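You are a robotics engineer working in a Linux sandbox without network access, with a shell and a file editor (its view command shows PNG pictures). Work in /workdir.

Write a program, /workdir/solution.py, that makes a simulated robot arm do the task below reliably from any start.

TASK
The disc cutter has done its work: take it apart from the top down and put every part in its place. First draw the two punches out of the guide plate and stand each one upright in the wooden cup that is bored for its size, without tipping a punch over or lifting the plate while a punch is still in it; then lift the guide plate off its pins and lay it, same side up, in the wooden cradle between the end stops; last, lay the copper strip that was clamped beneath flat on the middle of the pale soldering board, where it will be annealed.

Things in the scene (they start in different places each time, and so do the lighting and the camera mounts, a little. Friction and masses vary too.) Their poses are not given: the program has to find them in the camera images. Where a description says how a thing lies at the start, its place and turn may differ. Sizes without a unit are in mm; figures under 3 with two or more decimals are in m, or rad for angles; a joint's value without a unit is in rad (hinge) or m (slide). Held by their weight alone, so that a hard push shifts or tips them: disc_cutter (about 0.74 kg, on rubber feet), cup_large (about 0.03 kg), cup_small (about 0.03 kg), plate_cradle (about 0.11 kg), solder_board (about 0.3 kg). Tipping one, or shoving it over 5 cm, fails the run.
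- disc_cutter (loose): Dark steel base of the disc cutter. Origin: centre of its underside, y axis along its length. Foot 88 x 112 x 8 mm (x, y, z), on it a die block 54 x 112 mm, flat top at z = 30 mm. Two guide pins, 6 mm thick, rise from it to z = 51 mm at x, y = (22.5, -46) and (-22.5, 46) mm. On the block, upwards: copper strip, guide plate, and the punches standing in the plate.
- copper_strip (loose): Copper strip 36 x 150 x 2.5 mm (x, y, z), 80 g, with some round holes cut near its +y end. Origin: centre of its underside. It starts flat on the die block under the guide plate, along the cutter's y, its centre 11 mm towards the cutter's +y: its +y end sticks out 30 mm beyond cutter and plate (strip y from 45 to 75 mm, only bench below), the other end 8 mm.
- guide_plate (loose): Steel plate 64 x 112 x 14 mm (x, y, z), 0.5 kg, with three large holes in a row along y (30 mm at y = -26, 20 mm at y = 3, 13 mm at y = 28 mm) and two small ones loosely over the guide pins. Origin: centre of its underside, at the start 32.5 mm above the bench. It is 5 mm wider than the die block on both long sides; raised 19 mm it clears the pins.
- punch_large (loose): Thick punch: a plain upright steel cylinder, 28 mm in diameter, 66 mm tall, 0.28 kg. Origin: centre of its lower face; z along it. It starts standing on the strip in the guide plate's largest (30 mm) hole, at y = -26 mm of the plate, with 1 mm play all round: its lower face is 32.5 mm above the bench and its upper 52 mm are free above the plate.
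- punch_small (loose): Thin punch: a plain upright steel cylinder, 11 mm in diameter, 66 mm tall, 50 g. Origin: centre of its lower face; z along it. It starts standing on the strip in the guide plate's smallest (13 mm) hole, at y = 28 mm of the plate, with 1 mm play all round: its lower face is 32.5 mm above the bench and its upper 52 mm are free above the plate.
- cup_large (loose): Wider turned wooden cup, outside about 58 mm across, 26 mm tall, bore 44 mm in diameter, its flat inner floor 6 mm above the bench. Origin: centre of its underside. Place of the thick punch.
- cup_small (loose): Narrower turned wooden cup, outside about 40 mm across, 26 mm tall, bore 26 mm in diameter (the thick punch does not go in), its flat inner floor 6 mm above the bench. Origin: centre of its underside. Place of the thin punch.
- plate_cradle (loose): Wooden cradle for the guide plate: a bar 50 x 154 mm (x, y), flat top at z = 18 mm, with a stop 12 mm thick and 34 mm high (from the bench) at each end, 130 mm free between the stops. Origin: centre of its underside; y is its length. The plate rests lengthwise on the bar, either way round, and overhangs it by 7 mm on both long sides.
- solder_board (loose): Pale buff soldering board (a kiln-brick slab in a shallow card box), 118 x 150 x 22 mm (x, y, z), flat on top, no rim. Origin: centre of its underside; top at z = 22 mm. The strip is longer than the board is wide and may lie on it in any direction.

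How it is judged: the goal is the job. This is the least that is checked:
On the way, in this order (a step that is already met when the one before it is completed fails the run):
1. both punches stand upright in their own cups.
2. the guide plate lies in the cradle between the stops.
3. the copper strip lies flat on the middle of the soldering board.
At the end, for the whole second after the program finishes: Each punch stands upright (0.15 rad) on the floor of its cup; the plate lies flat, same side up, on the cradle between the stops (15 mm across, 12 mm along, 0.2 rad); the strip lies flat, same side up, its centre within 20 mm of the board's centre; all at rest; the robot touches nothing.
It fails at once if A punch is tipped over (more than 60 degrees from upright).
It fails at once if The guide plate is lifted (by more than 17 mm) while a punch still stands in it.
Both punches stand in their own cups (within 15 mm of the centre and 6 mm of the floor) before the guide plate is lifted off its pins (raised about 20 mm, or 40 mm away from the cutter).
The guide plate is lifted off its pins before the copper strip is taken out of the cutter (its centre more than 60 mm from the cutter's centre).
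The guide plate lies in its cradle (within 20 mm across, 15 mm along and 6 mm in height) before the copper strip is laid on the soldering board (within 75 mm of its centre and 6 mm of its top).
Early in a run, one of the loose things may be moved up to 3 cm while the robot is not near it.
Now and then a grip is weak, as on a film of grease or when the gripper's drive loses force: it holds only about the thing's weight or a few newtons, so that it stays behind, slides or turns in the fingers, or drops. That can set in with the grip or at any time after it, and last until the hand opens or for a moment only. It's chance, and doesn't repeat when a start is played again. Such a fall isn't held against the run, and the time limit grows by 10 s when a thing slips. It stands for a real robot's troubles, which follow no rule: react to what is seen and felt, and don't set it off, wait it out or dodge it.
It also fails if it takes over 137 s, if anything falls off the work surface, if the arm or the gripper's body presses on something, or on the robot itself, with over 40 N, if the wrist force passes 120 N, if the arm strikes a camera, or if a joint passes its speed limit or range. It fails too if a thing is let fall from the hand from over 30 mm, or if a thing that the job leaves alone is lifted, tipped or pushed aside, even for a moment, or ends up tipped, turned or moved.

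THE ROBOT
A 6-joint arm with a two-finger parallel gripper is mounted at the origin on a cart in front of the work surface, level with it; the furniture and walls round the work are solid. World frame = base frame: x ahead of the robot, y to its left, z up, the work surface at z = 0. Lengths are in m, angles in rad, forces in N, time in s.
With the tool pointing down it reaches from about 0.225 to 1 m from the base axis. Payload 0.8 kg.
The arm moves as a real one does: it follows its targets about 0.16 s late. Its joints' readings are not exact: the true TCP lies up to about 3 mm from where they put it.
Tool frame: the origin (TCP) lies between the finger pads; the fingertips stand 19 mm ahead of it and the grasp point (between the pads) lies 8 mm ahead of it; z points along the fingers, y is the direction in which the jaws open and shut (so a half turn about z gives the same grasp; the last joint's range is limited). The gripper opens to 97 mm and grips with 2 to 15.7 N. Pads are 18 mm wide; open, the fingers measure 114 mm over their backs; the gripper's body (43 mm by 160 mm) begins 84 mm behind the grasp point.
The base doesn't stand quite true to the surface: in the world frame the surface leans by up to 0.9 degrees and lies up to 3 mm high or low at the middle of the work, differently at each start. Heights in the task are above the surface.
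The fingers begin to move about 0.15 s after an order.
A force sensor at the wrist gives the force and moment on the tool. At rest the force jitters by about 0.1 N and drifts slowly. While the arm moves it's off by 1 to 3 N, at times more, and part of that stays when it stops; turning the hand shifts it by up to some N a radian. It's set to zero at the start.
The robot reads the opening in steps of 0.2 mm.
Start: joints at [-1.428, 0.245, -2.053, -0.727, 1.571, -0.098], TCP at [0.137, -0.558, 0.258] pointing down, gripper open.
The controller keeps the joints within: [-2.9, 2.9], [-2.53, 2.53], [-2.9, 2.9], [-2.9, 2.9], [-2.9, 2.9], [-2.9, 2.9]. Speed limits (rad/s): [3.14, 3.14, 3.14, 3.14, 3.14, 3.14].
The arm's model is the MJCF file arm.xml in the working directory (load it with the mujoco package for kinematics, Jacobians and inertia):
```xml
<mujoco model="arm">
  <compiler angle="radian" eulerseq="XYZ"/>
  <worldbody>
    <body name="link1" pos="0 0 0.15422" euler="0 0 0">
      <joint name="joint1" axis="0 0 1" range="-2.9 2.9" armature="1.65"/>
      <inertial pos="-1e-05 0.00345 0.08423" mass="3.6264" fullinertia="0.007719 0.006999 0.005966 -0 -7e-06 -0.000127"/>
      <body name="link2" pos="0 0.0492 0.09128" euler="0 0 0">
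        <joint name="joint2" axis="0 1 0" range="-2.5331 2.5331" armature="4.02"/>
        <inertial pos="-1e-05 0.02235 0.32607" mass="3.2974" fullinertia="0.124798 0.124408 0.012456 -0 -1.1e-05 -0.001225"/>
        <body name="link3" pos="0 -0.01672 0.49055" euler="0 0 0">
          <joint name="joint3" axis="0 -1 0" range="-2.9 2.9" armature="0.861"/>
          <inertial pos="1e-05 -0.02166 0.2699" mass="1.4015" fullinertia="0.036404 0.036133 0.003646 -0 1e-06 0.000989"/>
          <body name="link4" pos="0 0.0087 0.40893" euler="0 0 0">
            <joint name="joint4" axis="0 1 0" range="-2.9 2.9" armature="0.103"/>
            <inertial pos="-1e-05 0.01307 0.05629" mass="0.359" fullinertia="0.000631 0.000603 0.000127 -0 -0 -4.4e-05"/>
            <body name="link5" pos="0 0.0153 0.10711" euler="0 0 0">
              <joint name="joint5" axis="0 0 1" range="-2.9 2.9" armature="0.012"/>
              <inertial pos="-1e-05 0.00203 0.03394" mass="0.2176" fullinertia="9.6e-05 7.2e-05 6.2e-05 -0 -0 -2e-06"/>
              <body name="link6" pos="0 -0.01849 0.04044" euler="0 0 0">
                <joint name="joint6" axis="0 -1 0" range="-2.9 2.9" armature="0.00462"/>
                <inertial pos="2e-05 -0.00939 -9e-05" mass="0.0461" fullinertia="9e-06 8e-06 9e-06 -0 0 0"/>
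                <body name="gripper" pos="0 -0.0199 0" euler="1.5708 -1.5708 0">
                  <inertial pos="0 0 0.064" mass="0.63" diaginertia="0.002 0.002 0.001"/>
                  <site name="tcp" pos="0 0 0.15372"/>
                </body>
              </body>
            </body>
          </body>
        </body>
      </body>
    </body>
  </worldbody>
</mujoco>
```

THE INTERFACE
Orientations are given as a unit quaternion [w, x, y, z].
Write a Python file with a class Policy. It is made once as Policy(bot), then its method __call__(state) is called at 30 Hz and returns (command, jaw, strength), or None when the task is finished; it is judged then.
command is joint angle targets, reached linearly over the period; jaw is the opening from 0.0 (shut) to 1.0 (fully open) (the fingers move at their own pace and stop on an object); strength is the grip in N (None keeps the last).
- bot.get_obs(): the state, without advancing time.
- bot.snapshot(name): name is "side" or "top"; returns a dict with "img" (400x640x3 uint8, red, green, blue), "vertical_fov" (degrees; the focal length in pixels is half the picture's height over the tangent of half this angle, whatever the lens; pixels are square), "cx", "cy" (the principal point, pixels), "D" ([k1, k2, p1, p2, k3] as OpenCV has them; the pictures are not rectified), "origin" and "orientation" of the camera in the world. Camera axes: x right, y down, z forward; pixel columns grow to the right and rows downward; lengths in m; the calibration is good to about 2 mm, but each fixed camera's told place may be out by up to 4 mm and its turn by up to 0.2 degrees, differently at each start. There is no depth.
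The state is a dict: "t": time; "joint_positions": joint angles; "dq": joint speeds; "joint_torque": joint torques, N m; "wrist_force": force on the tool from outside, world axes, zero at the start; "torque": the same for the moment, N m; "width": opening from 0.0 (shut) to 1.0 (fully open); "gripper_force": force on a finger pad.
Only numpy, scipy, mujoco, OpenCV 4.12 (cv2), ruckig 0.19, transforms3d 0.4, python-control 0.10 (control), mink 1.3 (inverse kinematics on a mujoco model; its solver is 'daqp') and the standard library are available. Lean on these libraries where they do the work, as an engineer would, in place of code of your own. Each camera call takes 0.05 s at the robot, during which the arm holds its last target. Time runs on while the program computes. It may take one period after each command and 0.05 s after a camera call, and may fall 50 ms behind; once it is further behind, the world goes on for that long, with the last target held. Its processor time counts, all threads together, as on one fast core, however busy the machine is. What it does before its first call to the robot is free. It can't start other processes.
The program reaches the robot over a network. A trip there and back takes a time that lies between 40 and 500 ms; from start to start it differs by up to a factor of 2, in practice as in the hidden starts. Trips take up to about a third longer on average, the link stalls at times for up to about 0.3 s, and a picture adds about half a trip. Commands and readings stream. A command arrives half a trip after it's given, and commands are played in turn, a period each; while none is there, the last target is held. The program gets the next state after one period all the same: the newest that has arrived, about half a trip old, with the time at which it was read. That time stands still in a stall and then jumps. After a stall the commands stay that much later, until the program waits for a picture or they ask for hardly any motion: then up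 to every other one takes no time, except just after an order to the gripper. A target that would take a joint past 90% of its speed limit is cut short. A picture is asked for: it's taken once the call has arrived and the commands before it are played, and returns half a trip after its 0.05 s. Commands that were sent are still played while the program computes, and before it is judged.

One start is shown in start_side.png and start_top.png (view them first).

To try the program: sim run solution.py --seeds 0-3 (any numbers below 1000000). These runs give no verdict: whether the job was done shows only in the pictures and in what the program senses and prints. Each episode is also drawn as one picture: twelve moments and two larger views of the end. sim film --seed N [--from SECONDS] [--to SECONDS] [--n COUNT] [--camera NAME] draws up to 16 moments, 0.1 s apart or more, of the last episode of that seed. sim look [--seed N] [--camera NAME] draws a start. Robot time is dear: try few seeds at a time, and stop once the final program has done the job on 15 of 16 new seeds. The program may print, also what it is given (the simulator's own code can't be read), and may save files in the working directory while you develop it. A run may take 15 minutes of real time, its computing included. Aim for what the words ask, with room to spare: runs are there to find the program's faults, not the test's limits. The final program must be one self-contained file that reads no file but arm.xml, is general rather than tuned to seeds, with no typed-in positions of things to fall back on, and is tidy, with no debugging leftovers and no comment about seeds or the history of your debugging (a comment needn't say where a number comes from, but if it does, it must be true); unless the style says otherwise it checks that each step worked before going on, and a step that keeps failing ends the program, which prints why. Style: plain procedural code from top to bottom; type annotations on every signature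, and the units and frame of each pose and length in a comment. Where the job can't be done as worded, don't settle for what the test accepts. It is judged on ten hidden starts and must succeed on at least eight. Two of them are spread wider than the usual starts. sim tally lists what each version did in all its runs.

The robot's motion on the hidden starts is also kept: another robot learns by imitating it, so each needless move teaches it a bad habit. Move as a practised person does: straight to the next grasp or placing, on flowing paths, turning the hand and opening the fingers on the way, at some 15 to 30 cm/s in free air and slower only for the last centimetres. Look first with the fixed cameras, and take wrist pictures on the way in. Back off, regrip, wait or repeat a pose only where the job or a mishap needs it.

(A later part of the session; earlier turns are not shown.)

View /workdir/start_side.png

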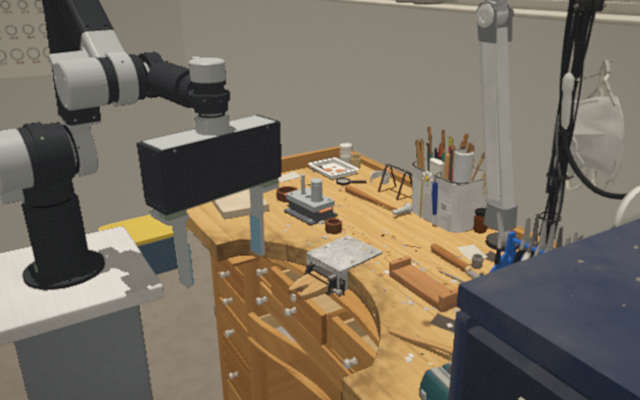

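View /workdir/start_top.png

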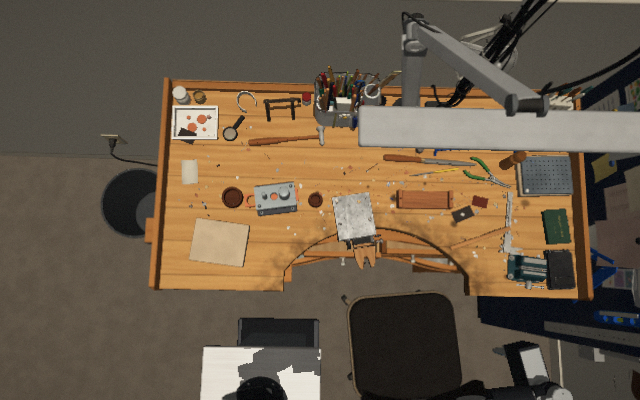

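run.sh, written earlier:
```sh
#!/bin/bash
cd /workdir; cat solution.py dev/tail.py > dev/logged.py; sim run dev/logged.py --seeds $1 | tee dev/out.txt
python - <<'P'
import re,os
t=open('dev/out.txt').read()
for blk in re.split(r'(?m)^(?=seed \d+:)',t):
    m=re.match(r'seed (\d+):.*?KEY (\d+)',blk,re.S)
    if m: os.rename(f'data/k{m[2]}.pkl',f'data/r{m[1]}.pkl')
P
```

```bash
cd /workdir && cat solution.py | sed -n 1,560p
```

```bash
cd /workdir && cat solution.py | sed -n 560,1100p
```

```bash
cd /workdir && cat dev/off.py dev/audit.py dev/run.sh dev/ends.py; sim tally
```

```text
"""Take the disc cutter apart: punches into their cups, plate into the cradle, strip onto the board.

Units are m, rad, N and s. A pose is [x, y, z, yaw] in the world (base) frame, with z counted from
the nominal bench top. A thing's pose is that of its origin as the top camera sees it. The hand's
pose is that of the point between its fingertips as the joints report it; the hand points down and
its jaws close along the y axis of the pose. The camera also finds the hand, which gives the offset
between the two. Heights are only known to some mm, so everything is set down by touch.
"""

from collections import deque
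from collections.abc import Generator
from dataclasses import dataclass, field
from typing import Any

import cv2
import mink
import mujoco
import numpy as np
import ruckig
from scipy.ndimage import map_coordinates
from scipy.optimize import least_squares
from scipy.spatial.transform import Rotation

Array = np.ndarray
type Steps[T] = Generator[None, None, T]  # yields once per control period, then returns a T

cv2.setNumThreads(1)

# ---------------------------------------------------------------- the robot

PERIOD = 1 / 30  # s
TIP_AHEAD = 0.019  # m, from the TCP to the fingertips
HAND_TOP = 0.1727  # m, from the fingertips up to the white top of the gripper's body
FULL_OPENING = 0.097  # m
WRIST_LIMIT = 2.6  # rad, the most that is asked of the last joint
FREE_SPEED = 0.28  # m/s, across the bench
RISE_SPEED = 0.18  # m/s, up and down in free air
FIT_SPEED = 0.05  # m/s, through a hole or a cup's mouth
TOUCH_SPEED = 0.009  # m/s, where a touch is expected
ACCELERATION = 0.9  # m/s^2
JERK = 4.5  # m/s^3
TURN_LEVER = 0.17  # m of path that one rad of turn counts for
CORNER = 0.32  # s for which two legs overlap to round a corner
HEIGHT_DOUBT = 0.007  # m, how far a surface may be from its nominal height
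HEADROOM = 0.022  # m, kept above whatever is passed over
RELEASE_GAP = 0.011  # m, between each finger and a part that it has let go of
NARROW_GAP = 0.005  # m, between each open finger and a dropped plate or strip
LEANING_GAP = 0.034  # m, between each open finger and the foot of a dropped punch, which may lean
CLUTTER = 0.04  # m, height allowed for the tools that lie on the bench
UP = np.array([0.0, 0.0, 1.0])  # world frame
TRIES = 5  # per part
MISHAPS = {"missed": "the fingers closed without it", "weak": "the fingers lost their force",
           "lost": "it slipped from the fingers", "misplaced": "it was not in its place"}

# ---------------------------------------------------------------- the things


def box(size_x: float, size_y: float, low: float, high: float, y: float = 0.0) -> Array:
    """Corners (m, thing's frame) of a box centred on (0, y)."""
    return np.array([[i * size_x / 2, y + j * size_y / 2, z]
                     for i in (-1, 1) for j in (-1, 1) for z in (low, high)])


def cylinder(diameter: float, low: float, high: float) -> Array:
    """Points (m, thing's frame) round both ends of a cylinder on the z axis."""
    return np.array([[diameter / 2 * np.cos(a), diameter / 2 * np.sin(a), z]
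                     for a in np.linspace(0, 2 * np.pi, 20, endpoint=False) for z in (low, high)])


@dataclass(frozen=True)
class Shape:
    """What the camera looks for."""
    colours: list[str]  # keys of View.colours; the later ones serve in haze, glare or shadow
    solids: list[Array]  # convex pieces, m, thing's frame
    is_round: bool = False


@dataclass(frozen=True)
class Part:
    """How one of the four parts is handled."""
    home: str  # the thing it is put in or on
    start: tuple[float, float, float]  # m, its origin in the cutter's frame
    seat: float  # m, height of its underside when at home
    width: float  # m, between the pads
    height: float  # m
    radius: float  # m, of the circle round it seen from above
    tips: float  # m, fingertips above its underside when held
    gap: float  # m, between it and each open finger
    draw: float  # m, lift that frees it from the cutter
    weight: float  # N
    grip: float  # N, while it is carried
    light_grip: float  # N, while it touches down


SHAPES = {
    "cutter": Shape(["steel"], [box(0.088, 0.112, 0, 0.008), box(0.064, 0.112, 0.008, 0.0465)]),
    "cutter_top": Shape(["lit_steel"], [box(0.064, 0.112, 0.0445, 0.0465)]),  # the plate on its pins
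    "plate": Shape(["new_steel"], [box(0.064, 0.112, 0, 0.014)]),  # the plate anywhere else
    "strip": Shape(["copper"], [box(0.036, 0.150, 0, 0.0025)]),
    "cup_large": Shape(["dark_red", "dark_warm"], [cylinder(0.058, 0, 0.026)], True),
    "cup_small": Shape(["dark_red", "dark_warm"], [cylinder(0.040, 0, 0.026)], True),
    "cradle": Shape(["red", "reddish"], [box(0.05, 0.154, 0, 0.018), box(0.05, 0.012, 0, 0.034, 0.071),
                                         box(0.05, 0.012, 0, 0.034, -0.071)]),
    "board": Shape(["buff", "steel"], [box(0.118, 0.150, 0.020, 0.022)]),
    "hand": Shape(["lit_steel", "pale_steel"], [box(0.0405, 0.147, HAND_TOP - 0.0001, HAND_TOP)]),
}
PARTS = {
    "punch_large": Part(home="cup_large", start=(0, -0.026, 0.0325), seat=0.006, width=0.028, height=0.066,
                        radius=0.014, tips=0.036, gap=0.012, draw=0.014, weight=2.8, grip=15.7, light_grip=7.0),
    "punch_small": Part(home="cup_small", start=(0, 0.028, 0.0325), seat=0.006, width=0.011, height=0.066,
                        radius=0.006, tips=0.036, gap=0.013, draw=0.014, weight=0.5, grip=15.7, light_grip=3.0),
    "plate": Part(home="cradle", start=(0, 0, 0.0325), seat=0.018, width=0.064, height=0.014,
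                  radius=0.065, tips=-0.006, gap=0.013, draw=0.019, weight=4.9, grip=15.7, light_grip=12.0),
    # A hard or changing grip squeezes the strip's thin edge out from between the fingertips.
    "strip": Part(home="board", start=(0, 0.011, 0.030), seat=0.022, width=0.036, height=0.0025,
                  radius=0.077, tips=0.0, gap=0.005, draw=0.005, weight=0.8, grip=4.0, light_grip=4.0),
}
HOMES = [part.home for part in PARTS.values()]
PUNCHES = ["punch_large", "punch_small"]
BORES = {"cup_large": 0.044, "cup_small": 0.026}  # m
LEAN = 0.55  # rad, at which either punch can rest against its cup's rim
CUP_RIM = 0.026  # m above the bench
PIN_TOP = 0.051  # m above the bench
CELL = 0.004  # m, grid on which things are searched
BENCH = np.array([[0.24, -0.70], [0.80, 0.38]])  # m, world x and y: corners of the searched area


class Failure(Exception):
    """The job can't go on; the message says why."""


def to_world(pose: Array, points: Array) -> Array:
    """Points (m) given in the frame of a pose, in the world frame."""
    c, s = np.cos(pose[3]), np.sin(pose[3])
    return np.asarray(points) @ np.array([[c, s, 0], [-s, c, 0], [0, 0, 1]]) + pose[:3]


def to_local(pose: Array, point: Array) -> Array:
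    """A world point (m) in the frame of a pose."""
    return to_world(np.array([0, 0, 0, -pose[3]]), point[:3] - pose[:3])


def at_height(pose: Array, z: float) -> Array:
    """The same pose at height z (m)."""
    return np.array([pose[0], pose[1], z, pose[3]])


def half_turns(angle: float) -> float:
    """An angle (rad) brought into -pi/2..pi/2 by half turns."""
    return (angle + np.pi / 2) % np.pi - np.pi / 2


# ---------------------------------------------------------------- seeing


@dataclass
class View:
    """A picture from the top camera, sorted by colour."""
    origin: Array  # m, world frame
    axes: Array  # columns are the camera's axes in the world frame
    matrix: Array  # pinhole matrix, pixels
    distortion: Array
    colours: dict[str, Array] = field(default_factory=dict)  # 0..1 per pixel
    redness: Array | None = None  # log of red over green, 0 on the bench's wood
    lightness: Array | None = None  # log of green, 0 on the bench's wood
    hidden: Array | None = None  # 1 where the arm is in the way


def project(view: View, points: Array) -> Array:
    """Pixels (column, row) of world points (m)."""
    local = (points - view.origin) @ view.axes
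    flat = local[..., :2] / local[..., 2:]
    r2 = (flat ** 2).sum(-1, keepdims=True)
    k1, k2, _, _, k3 = view.distortion
    return flat * (1 + r2 * (k1 + r2 * (k2 + r2 * k3))) * view.matrix[0, 0] + view.matrix[:2, 2]


def sample(image: Array, pixels: Array) -> Array:
    """Values of a one-channel image at pixels (column, row)."""
    return map_coordinates(image, [pixels[..., 1], pixels[..., 0]], order=1, mode="nearest")


def ground_grid(area: Array, z: float) -> Array:
    """World points (m) at height z that cover the area between two corners (x, y)."""
    xs, ys = (np.arange(low, high, CELL) for low, high in area.T)
    return np.stack(np.meshgrid(xs, ys, [z], indexing="ij"), -1)[:, :, 0]


def ramp(values: Array, zero: float, one: float) -> Array:
    """0 at `zero`, 1 at `one`, straight between them."""
    return np.clip((values - zero) / (one - zero), 0, 1)


def make_view(shot: dict[str, Any], arm: list[Array]) -> View:
    """Sort a picture by colour ratios against the bench's wood, which shadows hardly change.

    `arm` lists the arm's convex pieces as world points (m).
    """
    focal = shot["img"].shape[0] / 2 / np.tan(np.radians(shot["vertical_fov"]) / 2)
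    view = View(np.array(shot["origin"]),
                Rotation.from_quat(shot["orientation"], scalar_first=True).as_matrix(),
                np.array([[focal, 0, shot["cx"]], [0, focal, shot["cy"]], [0, 0, 1]]),
                np.array(shot["D"]))
    logs = np.log(shot["img"].astype(np.float32) + 4)
    spots = project(view, ground_grid(BENCH, 0)[::3, ::3]).astype(np.float32)
    bench = cv2.remap(logs, spots, None, cv2.INTER_NEAREST).reshape(-1, 3)
    lit_wood = (bench[:, 0] - bench[:, 2] > 0.3) & (bench[:, 0] > np.median(bench[:, 0]) - 0.2)
    r, g, b = cv2.split(logs - np.median(bench[lit_wood], axis=0))
    red, blue = r - g, b - r
    view.redness, view.lightness = cv2.GaussianBlur(red, (0, 0), 0.8), g
    view.hidden = silhouette(view, arm)
    # How red the darker woods look depends on the light, so take their level from the picture.
    red_wood = np.percentile(sample(view.redness, spots)[sample(view.hidden, spots) < 0.5], 97)
    view.colours = {
        "red": ramp(red, 0.35 * red_wood, red_wood),
        "reddish": ramp(red, 0.04, 0.16),
        "dark_red": ramp(red, 0.03, 0.15) * ramp(g, -0.2, -0.6),
        "dark_warm": ramp(red, -0.14, -0.05) * ramp(g, -0.45, -0.8),
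        "buff": ramp(blue, 0.12, 0.38) * ramp(g, -0.5, -0.1),
        "steel": ramp(blue, 0.15, 0.45),
        "lit_steel": ramp(blue, 0.15, 0.6) * ramp(g, -0.6, 0.0),
        "pale_steel": ramp(blue, 0.15, 0.6) * ramp(g, -1.1, -0.6),
    }
    return view


def silhouette(view: View, solids: list[Array]) -> Array:
    """1 on the pixels covered by convex solids, given as world points (m)."""
    cover = np.zeros(view.redness.shape, np.uint8)
    for points in solids:
        cv2.fillConvexPoly(cover, cv2.convexHull(project(view, points).round().astype(np.int32)), 1)
    return cover.astype(np.float32)


def copper(view: View, first: View, cutter: Array, board: Array) -> Array:
    """Where the strip shows (0..1 per pixel), given the first picture and two poses.

    Bright light bleaches copper to nearly the bench's colour. So on the cutter and the board any
    warm colour counts, and elsewhere only what is redder than the bench and than it was at first.
    """
    pale = silhouette(view, [to_world(cutter, box(0.08, 0.106, 0.01, 0.03)),
                             to_world(board, box(0.11, 0.142, 0.022, 0.022))])
    was_there = silhouette(view, [to_world(cutter, box(0.06, 0.19, 0.03, 0.03))])
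    gain = view.redness - np.maximum(first.redness, 0) * (1 - was_there)
    unshaded = ramp(view.lightness, -0.5, -0.35)
    return (1 - view.colours["steel"]) * np.maximum(pale, ramp(gain, 0.02, 0.07) * unshaded)


def new_steel(view: View, first: View) -> Array:
    """Where steel shows (0..1 per pixel) that is not the arm and not as it was in the first picture."""
    changed = np.maximum(1 - first.colours["steel"], ramp(np.abs(view.lightness - first.lightness), 0.1, 0.25))
    return view.colours["steel"] * changed * (1 - view.hidden)


def outline(view: View, shape: Shape, pose: Array) -> tuple[Array, Array]:
    """Points (m, thing's frame) along a shape's silhouette, and their outward normals (image)."""
    corners = [project(view, to_world(pose, solid)).astype(np.float32) for solid in shape.solids]
    hulls = [cv2.convexHull(pixels) for pixels in corners]
    points, normals = [], []
    for solid, pixels in zip(shape.solids, corners):
        order = cv2.convexHull(pixels, returnPoints=False)[:, 0]
        for a, b in zip(order, np.roll(order, -1)):
            edge = pixels[b] - pixels[a]
            length = float(np.hypot(*edge))
            count = round(length / 1.5)
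            for share in (np.arange(count) + 0.5) / max(count, 1):
                normal = np.array([edge[1], -edge[0]]) / length
                beyond = (pixels[a] + share * edge + 0.7 * normal).tolist()
                if all(cv2.pointPolygonTest(hull, beyond, False) < 0 for hull in hulls):
                    points.append(solid[a] + share * (solid[b] - solid[a]))
                    normals.append(normal)
    return np.array(points), np.array(normals)


def in_sight(view: View, name: str, pose: Array) -> float:
    """The share of a thing's outline that the arm leaves in sight."""
    points, _ = outline(view, SHAPES[name], pose)
    return float(1 - sample(view.hidden, project(view, to_world(pose, points))).mean())


def is_hidden(view: View, points: Array) -> bool:
    """Whether the arm hides any of these world points (m)."""
    return bool(sample(view.hidden, project(view, points)).max() > 0.5)


def fit_outline(view: View, name: str, guess: Array) -> tuple[Array, float]:
    """Pull a pose onto the colour edges; also gives the share of the outline in sight that fits."""
    shape = SHAPES[name]
    points, normals = outline(view, shape, guess)
    if name == "hand":
        seen = np.abs(points[:, 1]) > 0.03  # the wrist covers the middle
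    else:
        seen = sample(view.hidden, project(view, to_world(guess, points))) < 0.5
    if seen.sum() < 8:
        return guess, 0.0
    points, normals = points[seen], normals[seen]

    def posed(step: Array) -> Array:
        return guess + [step[0], step[1], 0, 0 if shape.is_round else step[2]]

    def misfit(step: Array, image: Array, across: Array, wanted: Array) -> Array:
        pixels = project(view, to_world(posed(step), points))[:, None]
        values = sample(image, pixels + normals[:, None] * (across + step[3])[:, None])
        return np.r_[(values - wanted).ravel(), step * [10, 10, 0.5, 0.5]]

    best, best_fit = guess, 0.0
    for colour in shape.colours:
        step = np.zeros(4)  # shift in x and y (m), turn (rad), swelling of the outline (pixels)
        for blur in (1.5, 0.6):  # pixels
            image = cv2.GaussianBlur(view.colours[colour], (0, 0), blur)
            across = np.array([-1.5, -0.5, 0.5, 1.5]) * max(1, blur)
            wanted = 0.5 - 0.5 * np.tanh(across / (1.25 * np.hypot(blur, 0.5)))
            result = least_squares(misfit, step + 1e-4, x_scale=[0.003, 0.003, 0.05, 1], loss="cauchy",
                                   f_scale=0.2, max_nfev=12, ftol=1e-3, args=(image, across, wanted))
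            step = result.x
        fit = float(np.mean(np.abs(result.fun[:-4].reshape(-1, 4)).max(1) < 0.35))
        if fit > best_fit and abs(step[3]) < 1.5:
            best, best_fit = posed(step), fit
        if best_fit > 0.9:
            break
    return best, best_fit


def candidates(view: View, name: str, z: float, area: Array, yaws: Array) -> list[tuple[float, Array]]:
    """Rough poses at height z (m) where the colour fills the shape but not its surroundings."""
    shape = SHAPES[name]
    corners = np.vstack(shape.solids)
    half = int(np.hypot(*corners[:, :2].T).max() / CELL) + 5
    grid = ground_grid(area + [[-half * CELL], [half * CELL]], z + corners[:, 2].mean())
    colour = sum(view.colours[key] for key in shape.colours) / len(shape.colours) - 0.5
    if name != "hand":
        colour = colour * (1 - view.hidden)
    flat = cv2.remap(colour, project(view, grid).astype(np.float32), None, cv2.INTER_LINEAR)
    scores = []
    for yaw in yaws:
        inside = np.zeros((2 * half + 1, 2 * half + 1), np.uint8)
        cells = to_world(np.array([0, 0, 0, yaw]), corners)[:, 1::-1] / CELL + half
        cv2.fillConvexPoly(inside, cv2.convexHull((cells * 16).round().astype(np.int32)), 1, shift=4)
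        around = cv2.dilate(inside, cv2.getStructuringElement(cv2.MORPH_ELLIPSE, (7, 7))) - inside
        if shape.is_round:  # only a cup's rim counts, whatever lies in it
            inside -= cv2.erode(inside, cv2.getStructuringElement(cv2.MORPH_ELLIPSE, (5, 5)))
        kernel = (inside / inside.sum() - around / around.sum()).astype(np.float32)
        scores.append(cv2.matchTemplate(flat, kernel, cv2.TM_CCORR))
    best, turn = np.max(scores, 0), np.argmax(scores, 0)
    peaks = np.argwhere((best == cv2.dilate(best, np.ones((9, 9)))) & (best > 0.6 * best.max()))
    found = [(float(best[i, j]), np.array([*grid[i + half, j + half, :2], z, yaws[turn[i, j]]]))
             for i, j in peaks]
    return sorted(found, key=lambda entry: -entry[0])[:4]


def find(view: View, name: str, z: float, near: Array | None = None, within: float = 0.04,
         avoid: Array | None = None) -> tuple[Array | None, float]:
    """The best pose for a thing at height z (m), and how well its outline fits (0..1).

    It is sought on the whole bench or `within` (m) of the pose `near`, but not at `avoid`.
    """
    if near is None:
        area, yaws = BENCH, np.radians(np.arange(-90, 90, 9))
    else:
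        area, yaws = near[:2] + np.array([[-within], [within]]), near[3] + np.arange(-2, 3) * 0.13
    best, best_fit, best_rank = None, 0.0, 0.0
    for score, guess in candidates(view, name, z, area, np.zeros(1) if SHAPES[name].is_round else yaws):
        if avoid is None or np.hypot(*(guess - avoid)[:2]) > 0.04:
            pose, fit = fit_outline(view, name, guess)
            if score * fit ** 2 > best_rank:
                best, best_fit, best_rank = pose, fit, score * fit ** 2
    return best, best_fit


def turn_cutter(view: View, cutter: Array) -> Array:
    """A cutter's pose with its +y end where the strip sticks out and the empty hole reaches further."""
    hole = np.array([[x, 0.009, 0.0395] for x in (-0.003, 0, 0.003)])  # m, cutter's frame
    tongue = np.array([[x, y, 0.0325] for x in (-0.015, 0.015) for y in np.linspace(0.07, 0.083, 5)])  # likewise
    poses = [cutter, cutter + [0, 0, 0, np.pi]]
    evidence = [sample(ramp(view.redness, 0, 0.1), project(view, to_world(pose, tongue))).mean()
                - sample(view.colours["steel"], project(view, to_world(pose, hole))).mean() for pose in poses]
    return poses[int(np.argmax(evidence))]


def sharpen_cutter(view: View, cutter: Array) -> Array:
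    """A cutter's pose from the bright top of its plate, if that is lit and in sight, else as given."""
    pose, fit = fit_outline(view, "cutter_top", cutter)
    sound = fit > 0.85 and in_sight(view, "cutter_top", pose) > 0.6 and np.hypot(*(pose - cutter)[:2]) < 0.005
    return pose if sound else cutter


def rod_contrast(view: View, foot: Array, axis: Array, part: Part, start: float) -> float:
    """How much more new steel shows on a punch than beside it.

    `foot` is a world point (m), `axis` the unit vector along the punch, and its lowest `start` (m)
    is left out.
    """
    ends = project(view, foot + np.outer([start, part.height], axis))
    radius = part.width / 2 * view.matrix[0, 0] / np.linalg.norm(foot - view.origin)  # pixels
    middle = ends.mean(0).round()
    pixels = np.stack(np.meshgrid(np.arange(-18, 19), np.arange(-18, 19)), -1) + middle
    line = ends[1] - ends[0]
    share = np.clip((pixels - ends[0]) @ line / max(line @ line, 1e-6), 0, 1)
    outside = np.linalg.norm(pixels - ends[0] - share[..., None] * line, axis=-1) - radius
    patch = cv2.getRectSubPix(view.colours["new_steel"], (37, 37), middle.tolist())
    return float(patch[outside < -0.3].mean() - patch[(outside > 0.8) & (outside < 3)].mean())


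def punch_in_cup(view: View, name: str, cup: Array) -> tuple[str, Array]:
    """Whether a punch is "standing" or "leaning" in its cup or "absent", and the pose of its foot.

    A leaning punch leans along the y axis of that pose.
    """
    part = PARTS[name]
    play = (BORES[part.home] - part.width) / 2
    floor = at_height(cup, part.seat)[:3]
    options = []
    for turn in np.linspace(0, 2 * np.pi, 20, endpoint=False):
        side = np.array([-np.sin(turn), np.cos(turn), 0])
        options += [("standing", floor - share * play * side, UP, turn) for share in (0.2, 0.7)]
        options += [("leaning", floor - play * side, np.sin(LEAN) * side + np.cos(LEAN) * UP, turn)]
    scores = [rod_contrast(view, foot, axis, part, 0.02) - 0.1 * (state == "leaning")
              for state, foot, axis, _ in options]
    state, foot, _, turn = options[int(np.argmax(scores))]
    return state if max(scores) > 0.3 else "absent", np.array([*foot, turn])


def punch_in_plate(view: View, name: str, cutter: Array) -> bool:
    """Whether a punch is seen to fill its hole; an empty hole shows the copper below."""
    part = PARTS[name]
    hole = to_world(cutter, cylinder(part.width / 3, 0.007, 0.007) + part.start)
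    return not is_hidden(view, hole) and bool(sample(view.colours["steel"], project(view, hole)).mean() > 0.75)


def plate_on_cutter(view: View, cutter: Array) -> bool:
    """Whether steel still covers the middle of the strip."""
    spots = np.array([[x, y, 0.04] for x in (-0.014, 0.014) for y in (0.014, 0.018, 0.022)])  # m, cutter's frame
    return bool(sample(view.colours["steel"], project(view, to_world(cutter, spots))).mean() > 0.6)


def punch_on_bench(view: View, name: str, near: Array) -> Array | None:
    """The pose of a punch that stands on the bench near a spot (m, world)."""
    feet = ground_grid(near[:2] + np.array([[-0.1], [0.1]]), 0).reshape(-1, 3)
    feet = feet[sample(view.colours["new_steel"], project(view, feet + UP * PARTS[name].height / 2)) > 0.6]
    scores = [rod_contrast(view, foot, UP, PARTS[name], 0) for foot in feet]
    return np.array([*feet[np.argmax(scores)], 0]) if scores and max(scores) > 0.7 else None


# ---------------------------------------------------------------- moving


@dataclass
class Rig:
    """The robot, what it is being told, and what is known about the bench."""
    bot: Any
    arm: mink.Configuration  # joint targets
    probe: mink.Configuration  # for any other kinematics
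    state: dict[str, Any] = field(default_factory=dict)
    pose: Array | None = None  # the hand's target pose
    opening: float = FULL_OPENING  # m
    grip: float = 10.0  # N
    offset: Array | None = None  # add to a camera pose to get a hand pose
    poses: dict[str, Array] = field(default_factory=dict)  # camera poses of the things
    stowed: list[str] = field(default_factory=list)  # parts that are at home
    loose: set[str] = field(default_factory=set)  # parts that have left the cutter
    shifted: bool = False  # whether a thing has been seen to move by itself
    lost_at: Array | None = None  # the hand's pose when a part last left the fingers
    first: View | None = None  # the picture in which everything was found
    view: View | None = None  # the latest picture


@dataclass(frozen=True)
class Leg:
    """A straight piece of a path."""
    goal: Array  # hand pose
    speed: float  # m/s
    overlap: float = CORNER  # s by which it starts before the leg before it ends
    opening: float | None = None  # m, ordered as it starts
    grip: float | None = None  # N, ordered as it starts
    feel: float | None = None  # N, a rise in upward force that ends the path from here on
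    undo: float = 0.0  # m of the path's first rise within which a weak grip ends it


def hand_pose(rig: Rig, joints: Array) -> Array:
    """The hand's pose for joint angles (rad)."""
    rig.probe.update(joints)
    frame = rig.probe.get_transform_frame_to_world("tcp", "site")
    axes = frame.rotation().as_matrix()
    yaw = np.arctan2(axes[1, 0], axes[0, 0])
    yaw += 2 * np.pi * round((joints[0] - joints[5] - yaw) / (2 * np.pi))
    return np.array([*(frame.translation() + TIP_AHEAD * axes[:, 2]), yaw])


def solve(arm: mink.Configuration, pose: Array, rounds: int) -> Array:
    """Move a configuration to a hand pose and give its joint angles (rad)."""
    axes = Rotation.from_euler("xz", [np.pi, pose[3]]).as_matrix()
    task = mink.FrameTask("tcp", "site", position_cost=1.0, orientation_cost=0.3)
    task.set_target(mink.SE3.from_rotation_and_translation(mink.SO3.from_matrix(axes),
                                                           pose[:3] - TIP_AHEAD * axes[:, 2]))
    for _ in range(rounds):
        arm.integrate_inplace(mink.solve_ik(arm, [task], 1.0, "daqp", damping=1e-6, limits=[]), 1.0)
    return arm.q.copy()


def arm_pieces(rig: Rig, joints: Array) -> list[Array]:
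    """The arm as convex pieces of world points (m), a little wider than it is when seen from above."""
    hand = hand_pose(rig, joints)
    shoulder, elbow, wrist, knuckle, cap = rig.probe.data.xpos[2:7].copy()
    across = rig.probe.data.xmat[3].reshape(3, 3)[:, 1]
    cores = [(to_world(hand, box(0.043, 0.16, 0.095, HAND_TOP)), 0.009),
             (to_world(hand, box(0.018, opening_now(rig) + 0.017, 0, 0.095)), 0.007),
             ([wrist + 0.015 * across, knuckle, cap], 0.032),
             ([wrist - 0.055 * across, wrist + 0.005 * across], 0.036),
             ([wrist - 0.02 * across, elbow - 0.02 * across], 0.034),
             ([elbow + 0.015 * across, elbow + 0.06 * across, shoulder + 0.03 * across], 0.06)]
    return [np.vstack([point + cylinder(2 * radius, 0, 0) for point in core]) for core, radius in cores]


def hand_yaw(rig: Rig, place: Array, yaw: float) -> float:
    """Of a yaw (rad) and its half turns, the one at a place (m) that turns the last joint least."""
    bearing = np.arctan2(place[1], place[0])
    last = rig.arm.q[5] + half_turns(bearing - yaw - rig.arm.q[5])
    return bearing - (last if abs(last) < WRIST_LIMIT else last - np.pi * np.sign(last))


def progress(change: Array, speed: float) -> ruckig.Trajectory:
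    """A jerk-limited run from 0 to 1 for a change of pose at a top speed (m/s)."""
    length = max(np.linalg.norm(change[:3]), abs(change[3]) * TURN_LEVER, 1e-5)
    wish = ruckig.InputParameter(1)
    wish.target_position = [1.0]
    wish.max_velocity = [speed / length]
    wish.max_acceleration = [ACCELERATION / length]
    wish.max_jerk = [JERK / length]
    run = ruckig.Trajectory(1)
    ruckig.Ruckig(1).calculate(wish, run)
    return run


def opening_now(rig: Rig) -> float:
    """The measured opening (m)."""
    return rig.state["width"] * FULL_OPENING


def height_now(rig: Rig) -> float:
    """The measured height (m) of the fingertips."""
    return hand_pose(rig, rig.state["joint_positions"])[2]


def is_weak(rig: Rig, part: Part) -> bool:
    """Whether the fingers press with much less than the grip that carries a part."""
    return rig.state["gripper_force"] < 0.72 * part.grip


def travel(rig: Rig, legs: list[Leg], held: Part | None = None) -> Steps[str]:
    """Run overlapping legs as one flowing path and tell how it ended.

    That is "arrived", "touched", "lost" (the held part is gone) or "weak" (the fingers lost
    their force while the held part can still go back the way it came).
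    """
    origin, corner, end, plan = rig.pose, rig.pose, 0.0, []
    for leg in legs:
        run = progress(leg.goal - corner, leg.speed)
        begin = max(end - leg.overlap, plan[-1][0] if plan else 0.0)
        plan.append((begin, run, leg.goal - corner, leg))
        corner, end = leg.goal, max(end, begin + run.duration)
```

```text
        corner, end = leg.goal, max(end, begin + run.duration)
    groping = plan[-1][0] if legs[-1].speed <= TOUCH_SPEED else np.inf  # s, when the slow search starts
    if groping < end:
        end += 0.5  # the news of a last-moment touch takes this long
    stamps = deque([-1.0, rig.state["t"]], maxlen=3)
    forces = deque([rig.state["wrist_force"][2]], maxlen=24)
    clock, pace, risen, feel, lost = 0.0, 1.0, 0.0, None, False
    while clock < end and pace > 0:
        stalled = stamps[0] == stamps[-1]
        if not (stalled and clock > groping):  # don't press on while no force readings come
            clock += pace * PERIOD
        rig.pose = origin.copy()
        for begin, run, change, leg in plan:
            if clock > begin:
                rig.pose += change * run.at_time(min(clock - begin, run.duration))[0][0]
                rig.opening = rig.opening if leg.opening is None else leg.opening
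                rig.grip = leg.grip or rig.grip
                feel = leg.feel or feel
        yield
        risen = max(risen, rig.pose[2] - origin[2])
        stamps.append(rig.state["t"])
        forces.append(rig.state["wrist_force"][2])
        if held and not lost and opening_now(rig) < held.width - 0.004:
            lost, rig.lost_at = True, hand_pose(rig, rig.state["joint_positions"])
        if lost:
            pace -= 0.125
        elif risen < legs[0].undo and is_weak(rig, held):
            return "weak"
        elif feel and min(forces[-1], forces[-2]) - np.median(forces) > feel:
            return "touched"
    return "lost" if lost else "arrived"


def wait(seconds: float) -> Steps[None]:
    """Hold the targets."""
    for _ in range(round(seconds / PERIOD)):
        yield


def wait_for_fingers(rig: Rig, ordered: dict[str, Any]) -> Steps[None]:
    """Wait until the fingers are at their opening or on something; `ordered` is the state at the order."""
    still = rig.state
    while rig.state["t"] < ordered["t"] + 2.0:
        if abs(rig.state["width"] - still["width"]) > 0.004:
            still = rig.state
        stopped = abs(still["width"] - ordered["width"]) > 0.02 and rig.state["t"] > still["t"] + 0.1
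        pressing = opening_now(rig) > rig.opening and rig.state["gripper_force"] > 0.85 * rig.grip
        if stopped or pressing or abs(opening_now(rig) - rig.opening) < 0.004:
            return
        yield


def skyline(rig: Rig, start: Array, end: Array, radius: float, skip: str = "") -> float:
    """The height (m) of the tallest thing within `radius` (m) of the line between two poses."""
    tall = [(rig.poses["cutter"], 0.072, PIN_TOP)]
    tall += [(rig.poses[name], part.radius, rig.poses[name][2] + part.height)
             for name, part in PARTS.items() if name != skip]
    line = (end - start)[:2]
    top = CLUTTER
    for pose, size, height in tall:
        share = np.clip((pose - start)[:2] @ line / max(line @ line, 1e-9), 0, 1)
        if np.linalg.norm((pose - start)[:2] - share * line) < radius + size + 0.012:
            top = max(top, height)
    return top


def way_over(rig: Rig, goal: Array, z: float, opening: float | None = None) -> list[Leg]:
    """Legs that rise to height z (m) and cross to above a hand pose, setting the opening (m)."""
    rise = [Leg(at_height(rig.pose, z), RISE_SPEED)] if rig.pose[2] < z - 0.002 else []
    return rise + [Leg(at_height(goal, z), FREE_SPEED, opening=opening)]


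# ---------------------------------------------------------------- keeping track


def snap(rig: Rig) -> None:
    """Take a picture with the top camera."""
    shot = rig.bot.snapshot("top")
    rig.state = rig.bot.get_obs()
    rig.view = make_view(shot, arm_pieces(rig, rig.state["joint_positions"]))
    if rig.first is not None:
        rig.view.colours["new_steel"] = new_steel(rig.view, rig.first)
    if "plate" in rig.loose:
        rig.view.colours["copper"] = copper(rig.view, rig.first, rig.poses["cutter"], rig.poses["board"])


def start_pose(cutter: Array, part: Part) -> Array:
    """A part's pose while it is in the cutter."""
    return np.array([*to_world(cutter, part.start), cutter[3]])


def place_cutter(rig: Rig, cutter: Array) -> None:
    """Note the cutter's pose and that of the parts that are still in it."""
    rig.poses["cutter"] = cutter
    for name, part in PARTS.items():
        if name not in rig.loose:
            rig.poses[name] = start_pose(cutter, part)


def survey(rig: Rig) -> None:
    """Find everything on the bench."""
    for _ in range(TRIES):
        snap(rig)
        found = {"cutter": find(rig.view, "cutter", 0.0)}
        for name in HOMES:
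            avoid = found["cup_large"][0] if name == "cup_small" else None
            found[name] = find(rig.view, name, 0.0, avoid=avoid)
        missing = [name for name, (_, fit) in found.items() if fit < 0.4]
        if not missing:
            rig.first = rig.view
            rig.poses = {name: pose for name, (pose, _) in found.items()}
            place_cutter(rig, turn_cutter(rig.view, sharpen_cutter(rig.view, rig.poses["cutter"])))
            return
    raise Failure(f"not found on the bench: {', '.join(missing)}")


def follow(rig: Rig, name: str, pose: Array) -> Array | None:
    """A thing's pose in the latest picture, given its last one; None if it can't be made out."""
    view = rig.view
    if in_sight(view, name, pose) > 0.18:
        fresh, fit = fit_outline(view, name, pose)
        if fit > 0.7 and np.hypot(*(fresh - pose)[:2]) < 0.004:
            return fresh if in_sight(view, name, fresh) > 0.9 else pose
    fresh, fit = find(view, name, pose[2], near=pose)
    seen = 0.0 if fresh is None else in_sight(view, name, fresh)
    return fresh if (seen > 0.9 and fit > 0.5) or (seen > 0.4 and fit > 0.65) else None


def follow_cutter(rig: Rig) -> bool:
    """Bring the cutter's pose up to date while its plate is on; False if it can't be made out."""
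    pose = follow(rig, "cutter", rig.poses["cutter"])
    if pose is not None:
        place_cutter(rig, sharpen_cutter(rig.view, pose))
    return pose is not None


def look(rig: Rig) -> None:
    """Take a picture and follow the homes that are in sight and still matter."""
    snap(rig)
    for name, part in PARTS.items():
        last, pose = rig.poses[part.home], None
        if name not in rig.stowed:
            pose = follow(rig, part.home, last)
        elif name in PUNCHES and "strip" not in rig.loose and in_sight(rig.view, part.home, last) > 0.9:
            pose, fit = find(rig.view, part.home, 0.0, near=last)  # its punch spoils part of the outline
            pose = pose if fit > 0.5 else None
        if pose is not None:
            rig.shifted |= bool(np.hypot(*(pose - last)[:2]) > 0.008)
            rig.poses[part.home] = pose


def measure_offset(rig: Rig) -> bool:
    """Compare the hand in the latest picture with what the joints report."""
    told = hand_pose(rig, rig.state["joint_positions"])
    seen, fit = find(rig.view, "hand", told[2], near=told, within=0.016)
    if fit < 0.5 or abs(seen[3] - told[3]) > 0.04:
        return False
    rig.offset = (told - seen) * [1, 1, 0, 0]
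    return True


def seen_at_home(rig: Rig, name: str) -> bool | None:
    """Whether the latest picture shows a part in its place; None if the arm hides the place."""
    part = PARTS[name]
    home = at_height(rig.poses[part.home], part.seat)
    if np.hypot(*(rig.poses[name] - home)[:2]) > 0.016:
        return False
    if name in PUNCHES:
        if "plate" not in rig.loose and punch_in_plate(rig.view, name, rig.poses["cutter"]):
            return False
        if is_hidden(rig.view, to_world(home, cylinder(part.width + 0.016, 0, part.height))):
            return None
        return punch_in_cup(rig.view, name, home)[0] == "standing"
    if in_sight(rig.view, name, home) < 0.6:
        return None
    pose, fit = find(rig.view, name, part.seat, near=home, within=0.016)
    return bool(fit > 0.4 and np.abs(to_local(home, pose)[:2]).max() < 0.01
                and abs(half_turns(pose[3] - home[3])) < 0.14)


def cover_at(rig: Rig, pose: Array) -> Array:
    """The pixels that the arm would hide with the hand at a pose."""
    rig.probe.update(rig.arm.q)
    return silhouette(rig.view, arm_pieces(rig, solve(rig.probe, pose, 6)))


def stand_back(rig: Rig, spot: Array, size: float, hanging: float = 0.0) -> Steps[None]:
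    """Rise and swing aside until the camera sees `size` (m) round a spot (m, world), then look.

    `hanging` (m) is how far a held part reaches below the fingertips.
    """
    patch = np.vstack([cylinder(diameter, 0.02, 0.02) + [spot[0], spot[1], 0] for diameter in (size, 2 * size)])
    bearing = np.arctan2(rig.pose[1], rig.pose[0])
    swings = [swing for swing in np.arange(-12, 13) * 0.1 if -0.9 < bearing + swing < 0.9]
    for swing in sorted(swings, key=abs):
        goal = np.array([*to_world(np.array([0, 0, 0, swing]), rig.pose[:3]), rig.pose[3] + swing])
        goal[:2] *= min(1.0, 0.58 / np.hypot(*goal[:2]))
        goal[2] = max(rig.pose[2], 0.09, skyline(rig, rig.pose, goal, 0.08) + HEADROOM + hanging)
        if sample(cover_at(rig, goal), project(rig.view, patch)).max() < 0.5:
            break
    yield from travel(rig, way_over(rig, goal, goal[2]))
    yield from wait(0.2)
    look(rig)


def support_height(rig: Rig, point: Array, margin: float = 0.0) -> float:
    """The height (m) of the cutter's die, the cradle, the board or else the bench at a world point (m).

    Each counts as wider by `margin` (m).
    """
    for thing, half_size, top in (("cutter", (0.035, 0.056), PARTS["strip"].start[2]),
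                                  ("cradle", (0.025, 0.077), PARTS["plate"].seat),
                                  ("board", (0.059, 0.075), PARTS["strip"].seat)):
        if np.all(np.abs(to_local(rig.poses[thing], point)[:2]) < np.add(half_size, margin)):
            return top
    return 0.0


def fingers_fit(rig: Rig, name: str) -> bool:
    """Whether there is room for a finger on both sides of the plate or the strip."""
    part, pose = PARTS[name], rig.poses[name]
    across = part.width / 2 + NARROW_GAP + 0.004  # m, to the middle of an open finger
    return all(support_height(rig, finger, 0.002) < pose[2] + part.height / 2
               for finger in to_world(pose, [[-across, 0, 0], [across, 0, 0]]))


def find_punch(rig: Rig, name: str, spot: Array) -> Array:
    """The pose of a punch that is in its hole, on the bench near a spot (m, world) or in its cup."""
    part, cutter = PARTS[name], rig.poses["cutter"]
    cup = rig.poses[part.home]
    if "plate" not in rig.loose and punch_in_plate(rig.view, name, cutter):
        return start_pose(cutter, part)
    pose = punch_on_bench(rig.view, name, spot)
    if pose is not None and np.hypot(*(pose - cup)[:2]) > (BORES[part.home] + part.width) / 2 + 0.005:
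        away = (pose - cup)[:2]
        return np.array([*pose[:3], np.arctan2(away[1], away[0])])  # turned so that the fingers miss the cup
    state, pose = punch_in_cup(rig.view, name, cup)
    if state == "absent":
        raise Failure(f"{name} stands neither in the plate, nor in its cup, nor on the bench")
    return pose


def find_again(rig: Rig, name: str, spot: Array) -> None:
    """Find a part in the latest picture after a mishap near a spot (m, world)."""
    start = start_pose(rig.poses["cutter"], PARTS[name])
    if name in PUNCHES:
        pose = find_punch(rig, name, spot)
    elif name == "plate" and plate_on_cutter(rig.view, rig.poses["cutter"]):
        pose, fit = find(rig.view, "cutter_top", 0.0, near=rig.poses["cutter"])
        pose = at_height(pose, start[2]) if fit > 0.7 else start
    else:
        pose, fit = find(rig.view, name, 0.025)
        if fit < 0.4:
            raise Failure(f"the {name} is out of the hand and can't be found")
        pose, _ = fit_outline(rig.view, name, at_height(pose, support_height(rig, pose)))
    rig.poses[name] = pose
    if np.hypot(*(pose - start)[:2]) < 0.004 and abs(half_turns(pose[3] - start[3])) < 0.05:
        rig.poses[name] = at_height(pose, start[2])
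        rig.loose.discard(name)
        return
    rig.loose.add(name)
    if name not in PUNCHES and not fingers_fit(rig, name):
        raise Failure(f"the {name} has fallen where a finger can't get beside it")


# ---------------------------------------------------------------- the job


def grasp_pose(rig: Rig, name: str) -> Array:
    """The hand pose that holds a part: punches along the pose's y axis, the others across it."""
    pose = rig.poses[name] + (0 if rig.offset is None else rig.offset)
    yaw = hand_yaw(rig, pose, pose[3] + (0 if name in PUNCHES else np.pi / 2))
    return np.array([pose[0], pose[1], max(pose[2] + PARTS[name].tips, 0.0), yaw])


def first_approach(rig: Rig) -> Steps[list[str]]:
    """Go to above the first punch, check the cutter and the camera there, and give the order of work."""
    def hover(name: str) -> Array:
        return at_height(grasp_pose(rig, name), rig.poses[name][2] + PARTS[name].height + HEADROOM)

    def cup_hidden(name: str) -> float:
        cover = cover_at(rig, grasp_pose(rig, name))
        rim = to_world(rig.poses[PARTS[name].home], cylinder(0.08, CUP_RIM, CUP_RIM))
        return round(float(sample(cover, project(rig.view, rim)).mean()), 1)

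    order = sorted(PUNCHES, key=cup_hidden) + ["plate", "strip"]
    part = PARTS[order[0]]
    yield from travel(rig, [Leg(hover(order[0]), FREE_SPEED, opening=part.width + 2 * part.gap)])
    yield from wait(0.17)
    snap(rig)
    for _ in range(TRIES):
        calibrated = rig.offset is not None or measure_offset(rig)
        if follow_cutter(rig) and calibrated:
            return order
        yield from stand_back(rig, rig.poses["cutter"], 0.11)
    raise Failure("the camera can't make out both the hand and the cutter")


def reach(rig: Rig, name: str) -> Steps[bool]:
    """Bring the open fingers round a part; tells whether their tips rest on what it lies on."""
    part = PARTS[name]
    goal = grasp_pose(rig, name)
    astray = name in rig.loose
    gap = (LEANING_GAP if name in PUNCHES else NARROW_GAP) if astray else part.gap
    opening = min(part.width + 2 * gap, FULL_OPENING)
    legs = way_over(rig, goal, skyline(rig, rig.pose, goal, 0.06) + HEADROOM, opening)
    if astray:
        legs += [Leg(at_height(goal, rig.poses[name][2] + part.height + HEADROOM), RISE_SPEED)]
    speed = 2 * TOUCH_SPEED if astray else RISE_SPEED
    if name == "strip" or goal[2] < HEIGHT_DOUBT:
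        legs += [Leg(goal + [0, 0, HEIGHT_DOUBT + 0.001, 0], speed, feel=5.0),
                 Leg(goal - [0, 0, HEIGHT_DOUBT + 0.003, 0], 0.8 * TOUCH_SPEED, 0.1, feel=2.0)]
    else:
        legs += [Leg(goal, speed, feel=5.0)]
    return (yield from travel(rig, legs)) == "touched"


def close_on(rig: Rig, part: Part, touching: bool) -> Steps[bool]:
    """Close the fingers, taking a picture while they move; tells whether the part is between them."""
    ordered = rig.state
    rig.opening, rig.grip = 0.0, part.grip
    if touching:
        rig.pose = at_height(rig.pose, height_now(rig) + 0.0025)
    yield from wait(2 * PERIOD)
    look(rig)
    if touching:
        # Fingertips that press on the support stick; they slide shut as the hand eases off it.
        highest = rig.pose[2] + 0.009
        while (opening_now(rig) > part.width + 0.001 or is_weak(rig, part)) and rig.pose[2] < highest:
            rig.pose = at_height(rig.pose, rig.pose[2] + 1.3 * TOUCH_SPEED * PERIOD)
            yield
    else:
        yield from wait_for_fingers(rig, ordered)
    return abs(opening_now(rig) - part.width) < 0.004


def let_go(rig: Rig, part: Part, looking: bool) -> Steps[None]:
    """Open the fingers, and if `looking` take a picture while they move."""
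    ordered = rig.state
    rig.opening = part.width + 2 * RELEASE_GAP
    yield from wait(2 * PERIOD)
    if looking:
        look(rig)
    yield from wait_for_fingers(rig, ordered)


def carry(rig: Rig, name: str, goal: Array, sag: float, draw: list[Leg]) -> Steps[str]:
    """Take a held part through the `draw` legs and over to a hand pose, and feel for the touch there.

    The part may hang up to `sag` (m) lower than it was grasped.
    """
    part = PARTS[name]
    hanging = max(goal[2] - part.seat, 0) + sag
    z = skyline(rig, rig.pose, goal, max(part.radius, 0.025), name) + HEADROOM + hanging
    feel = max(part.weight + 1.5, 2.2)
    return (yield from travel(rig, draw + [
        Leg(at_height(rig.pose, z), RISE_SPEED, 0.2),
        Leg(at_height(goal, z), FREE_SPEED),
        Leg(at_height(goal, goal[2] + sag + 0.03), RISE_SPEED, feel=feel + 2),
        Leg(at_height(goal, goal[2] + sag + HEIGHT_DOUBT), FIT_SPEED, 0.25),
        Leg(at_height(goal, goal[2] - 2 * HEIGHT_DOUBT), TOUCH_SPEED, 0.1, grip=part.light_grip, feel=feel),
    ], part))


def put(rig: Rig, name: str) -> Steps[str]:
    """Draw a held part clear, carry it home, set it down by touch and let go.

    Ends as "placed", as "lost", or as "weak" with the open fingers round the part where it was.
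    """
    part = PARTS[name]
    start = rig.pose
    tips = max(part.tips, -rig.poses[name][2])  # m, fingertips above the part's underside
    draw = [Leg(at_height(start, start[2] + part.draw), FIT_SPEED, undo=0.01)]
    ending, sag = "arrived", 0.0
    if not rig.shifted and not rig.stowed:
        # This early a cup may still be moved, so check it once more at the top of the lift.
        top = skyline(rig, start, rig.poses[part.home], 0.025, name) + HEADROOM + tips
        ending = yield from travel(rig, draw + [Leg(at_height(start, top), RISE_SPEED, 0.2)], part)
        draw = []
        if ending == "arrived":
            look(rig)

    for _ in range(TRIES):
        home = rig.poses[part.home].copy()
        goal = at_height(home + rig.offset, part.seat + tips)
        goal[3] = rig.pose[3] if name in PUNCHES else hand_yaw(rig, goal, home[3] + np.pi / 2)
        if ending not in ("weak", "lost"):
            ending = yield from carry(rig, name, goal, sag, draw)
        if ending == "weak":
            yield from travel(rig, [Leg(start, FIT_SPEED)])
            yield from let_go(rig, part, False)
            return ending
        rig.loose.add(name)
        if ending == "lost":
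            return ending
        landed = height_now(rig)
        rig.pose = at_height(rig.pose, landed + 0.001)
        if landed < goal[2] + sag + HEIGHT_DOUBT + 0.004:
            if name == "strip":  # the fingertips touch too, and would drag the board as they open
                rig.pose = at_height(rig.pose, landed + 0.005)
                yield from wait(0.13)
            rig.poses[name] = at_height(home, part.seat)
            rig.stowed.append(name)
            yield from let_go(rig, part, name != "strip")
            return "placed"

        # It touched too soon: either its home has been moved, or it has slid down in the fingers.
        print(f"{name}: it touched {1000 * (landed - goal[2]):.0f} mm early")
        rig.grip, draw = part.grip, []
        yield from stand_back(rig, home, part.radius + 0.05, landed - part.seat)
        if np.hypot(*(rig.poses[part.home] - home)[:2]) < 0.004:
            sag = landed - goal[2]
    raise Failure(f"{name} keeps landing on something above its place")


def follow_cutter_parts(rig: Rig) -> None:
    """Correct the poses of what is left in the cutter, which each draw may shift a little."""
    if "plate" not in rig.loose:
        follow_cutter(rig)
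    elif "strip" not in rig.loose and (pose := follow(rig, "strip", rig.poses["strip"])) is not None:
        rig.poses["strip"] = pose


def recover(rig: Rig, name: str, spot: Array) -> Steps[None]:
    """Open the hand, clear the view of a spot (m, world) and see where a part has got to."""
    part = PARTS[name]
    rig.opening = max(rig.opening, part.width + 2 * part.gap)
    yield from wait_for_fingers(rig, rig.state)
    yield from stand_back(rig, spot, 0.13)
    if "plate" not in rig.loose and name != "plate":
        follow_cutter(rig)
    find_again(rig, name, spot)
    if seen_at_home(rig, name):
        rig.stowed.append(name)


def misplaced(rig: Rig) -> str | None:
    """A part that was put away but that the latest picture doesn't show in its place."""
    return next((name for name in rig.stowed if seen_at_home(rig, name) is False), None)


def job(rig: Rig) -> Steps[None]:
    """Put the parts away in turn; each is checked by touch and then in the pictures that follow."""
    survey(rig)
    order = yield from first_approach(rig)
    mishaps = dict.fromkeys(order, 0)
    outcome = "placed"
    while True:
        name = next((name for name in order if name not in rig.stowed), None)
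        held = False
        if name is None:
            yield from stand_back(rig, rig.poses["board"], 0.07)
        else:
            in_place = outcome == "weak" and name != "strip"
            touching = False if in_place else (yield from reach(rig, name))
            held = yield from close_on(rig, PARTS[name], touching)

        wrong = misplaced(rig)
        if wrong is not None:
            if name is not None:
                yield from let_go(rig, PARTS[name], False)
            rig.stowed.remove(wrong)
            name, outcome = wrong, "misplaced"
        elif name is None:
            return
        else:
            outcome = (yield from put(rig, name)) if held else "missed"
        if outcome == "placed":
            follow_cutter_parts(rig)
            continue

        print(f"{name}: {MISHAPS[outcome]}")
        mishaps[name] += 1
        if mishaps[name] >= TRIES:
            raise Failure(f"{name} failed {TRIES} times; the last time {MISHAPS[outcome]}")
        if outcome != "weak":
            yield from recover(rig, name, rig.lost_at if outcome == "lost" else rig.poses[name])


class Policy:
    """Runs the job one control period at a time."""

    def __init__(self, bot: Any) -> None:
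        model = mujoco.MjModel.from_xml_path("arm.xml")
        self.rig = Rig(bot, mink.Configuration(model), mink.Configuration(model))
        self.steps = job(self.rig)

    def __call__(self, state: dict[str, Any]) -> tuple[Array, float, float] | None:
        rig = self.rig
        rig.state = state
        if rig.pose is None:
            rig.arm.update(state["joint_positions"])
            rig.pose = hand_pose(rig, state["joint_positions"])
        try:
            next(self.steps)
        except StopIteration:
            print("done: every part is in its place")
            return None
        except Failure as failure:
            print(f"stopped: {failure}")
            return None
        return solve(rig.arm, rig.pose, 2), rig.opening / FULL_OPENING, rig.grip
```

```text
import sys,os,pickle,time; sys.path.insert(0,'/workdir'); os.chdir('/workdir')
from solution import *
np.set_printoptions(precision=4,suppress=True,linewidth=200)
class FB:
    def snapshot(s,n): return s.shot
    def get_obs(s): return s.obs
def mk(shot,obs):
    b=FB(); b.shot=shot;b.obs=obs; r=Policy(b).rig; r.state=obs; r.arm.update(obs['joint_positions']); r.pose=hand_pose(r,obs['joint_positions']); return r
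def feed(r,shot,obs): r.bot.shot=shot; r.bot.obs=obs; snap(r)
def first(f):
    d=pickle.load(open(f'data/{f}.pkl','rb')); return (d['top'],d['obs']) if 'top' in d else (d['pics'][0]['shot'],d['pics'][0]['obs'])
from off import *
import sys,glob,solution as S,dataclasses
from multiprocessing import Pool
def one(f):
    r=mk(*first(f)); t=time.process_time()
    try: survey(r)
    except Failure as e: return f+str(e)
    t=time.process_time()-t; v=r.view; o=''
    for n in ['cutter']+HOMES:
        C=[(sc*fit_outline(v,n,g)[1]**2,np.hypot(*(g-r.poses[n])[:2])<.02) for sc,g in candidates(v,n,0,BENCH,np.zeros(1) if n[:3]=='cup' else np.radians(np.arange(-90,90,9))) if n!='cup_small' or np.hypot(*(g-r.poses['cup_large'])[:2])>.04]
        a,b=max(a for a,b in C if b),max([a for a,b in C if not b]+[0]); sh=SHAPES[n]; X=[]
        for c in sh.colours:
            SHAPES[n]=dataclasses.replace(sh,colours=[c]); X.append(fit_outline(v,n,r.poses[n]))
        SHAPES[n]=sh
        if n=='cutter': X.append(fit_outline(v,'cutter_top',r.poses[n]))
        o+=' %s%s %.2f/%.2f [%.2f %.2f d%.1f]'%('!!' if a<.35 or a<1.6*b else '',n[-5:],a,b,X[0][1],X[1][1],1e3*np.hypot(*(X[0][0]-X[1][0])[:2]))
    return '%s %.2fs (%.2f %.2f %.2f) sm(%.2f %.2f)'%(f,t,*r.poses['cutter'][[0,1,3]],*r.poses['cup_small'][:2])+o
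fs=sys.argv[1:] or [os.path.basename(p)[:-4] for p in sorted(glob.glob('data/[sh]*.pkl'))]
with Pool(4) as p: print('\n'.join(p.map(one,fs)))
#!/bin/bash
cd /workdir; cat solution.py dev/tail.py > dev/logged.py; sim run dev/logged.py --seeds $1 | tee dev/out.txt
python - <<'P'
import re,os
t=open('dev/out.txt').read()
for blk in re.split(r'(?m)^(?=seed \d+:)',t):
    m=re.match(r'seed (\d+):.*?KEY (\d+)',blk,re.S)
    if m: os.rename(f'data/k{m[2]}.pkl',f'data/r{m[1]}.pkl')
P
import sys,cv2,numpy as np,glob
T=[]
for s in sys.argv[1:]:
    f=max(glob.glob(f'/workdir/pics/film_*_{s}.png'),key=lambda p:int(p.split('_')[1])); im=cv2.imread(f)
    a=np.hstack([im[800:1010,140:480],im[820:1030,740:1080]]); a=cv2.resize(a,None,fx=1.42,fy=1.42,interpolation=cv2.INTER_CUBIC); a=np.clip(a*1.3,0,255).astype(np.uint8); cv2.putText(a,s,(5,22),0,.7,(0,255,255),2); T.append(a)
cv2.imwrite('/workdir/dev/T.png',np.vstack([np.hstack(T[i:i+2]) for i in range(0,len(T),2)]))
version 1, dev/probe.py: 2 runs, on seeds 0-1; peak wrist force 0 N, highest fall 0 mm
version 2, dev/probe.py: 16 runs, on seeds 0-15; peak wrist force 0 N, highest fall 0 mm
version 3, dev/exp1.py: 1 runs, on seeds 0; peak wrist force 45 N, highest fall 17 mm
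version 4, dev/logged.py: 4 runs, on seeds 0-3; peak wrist force 40 N, highest fall 0 mm
version 5, dev/logged.py: 8 runs, on seeds 4-11; peak wrist force 46 N, highest fall 7 mm
version 6, dev/logged.py: 5 runs, on seeds 4,6-8,11; peak wrist force 34 N, highest fall 0 mm
version 7, dev/faulted.py: 3 runs, on seeds 0-2; peak wrist force 32 N, highest fall 55 mm
version 8, dev/faulted.py: 2 runs, on seeds 0-1; peak wrist force 22 N, highest fall 30 mm
version 9, dev/faulted.py: 2 runs, on seeds 0-1; peak wrist force 29 N, highest fall 32 mm
version 10, solution.py: 8 runs, on seeds 100-107; peak wrist force 34 N, highest fall 0 mm
version 11, dev/shortened.py: 14 runs, on seeds 103,106-107,200-210; peak wrist force 1 N, highest fall 0 mm
version 12, dev/probe.py: 48 runs, on seeds 300-347; peak wrist force 0 N, highest fall 0 mm
The program as it stands hasn't run.
```

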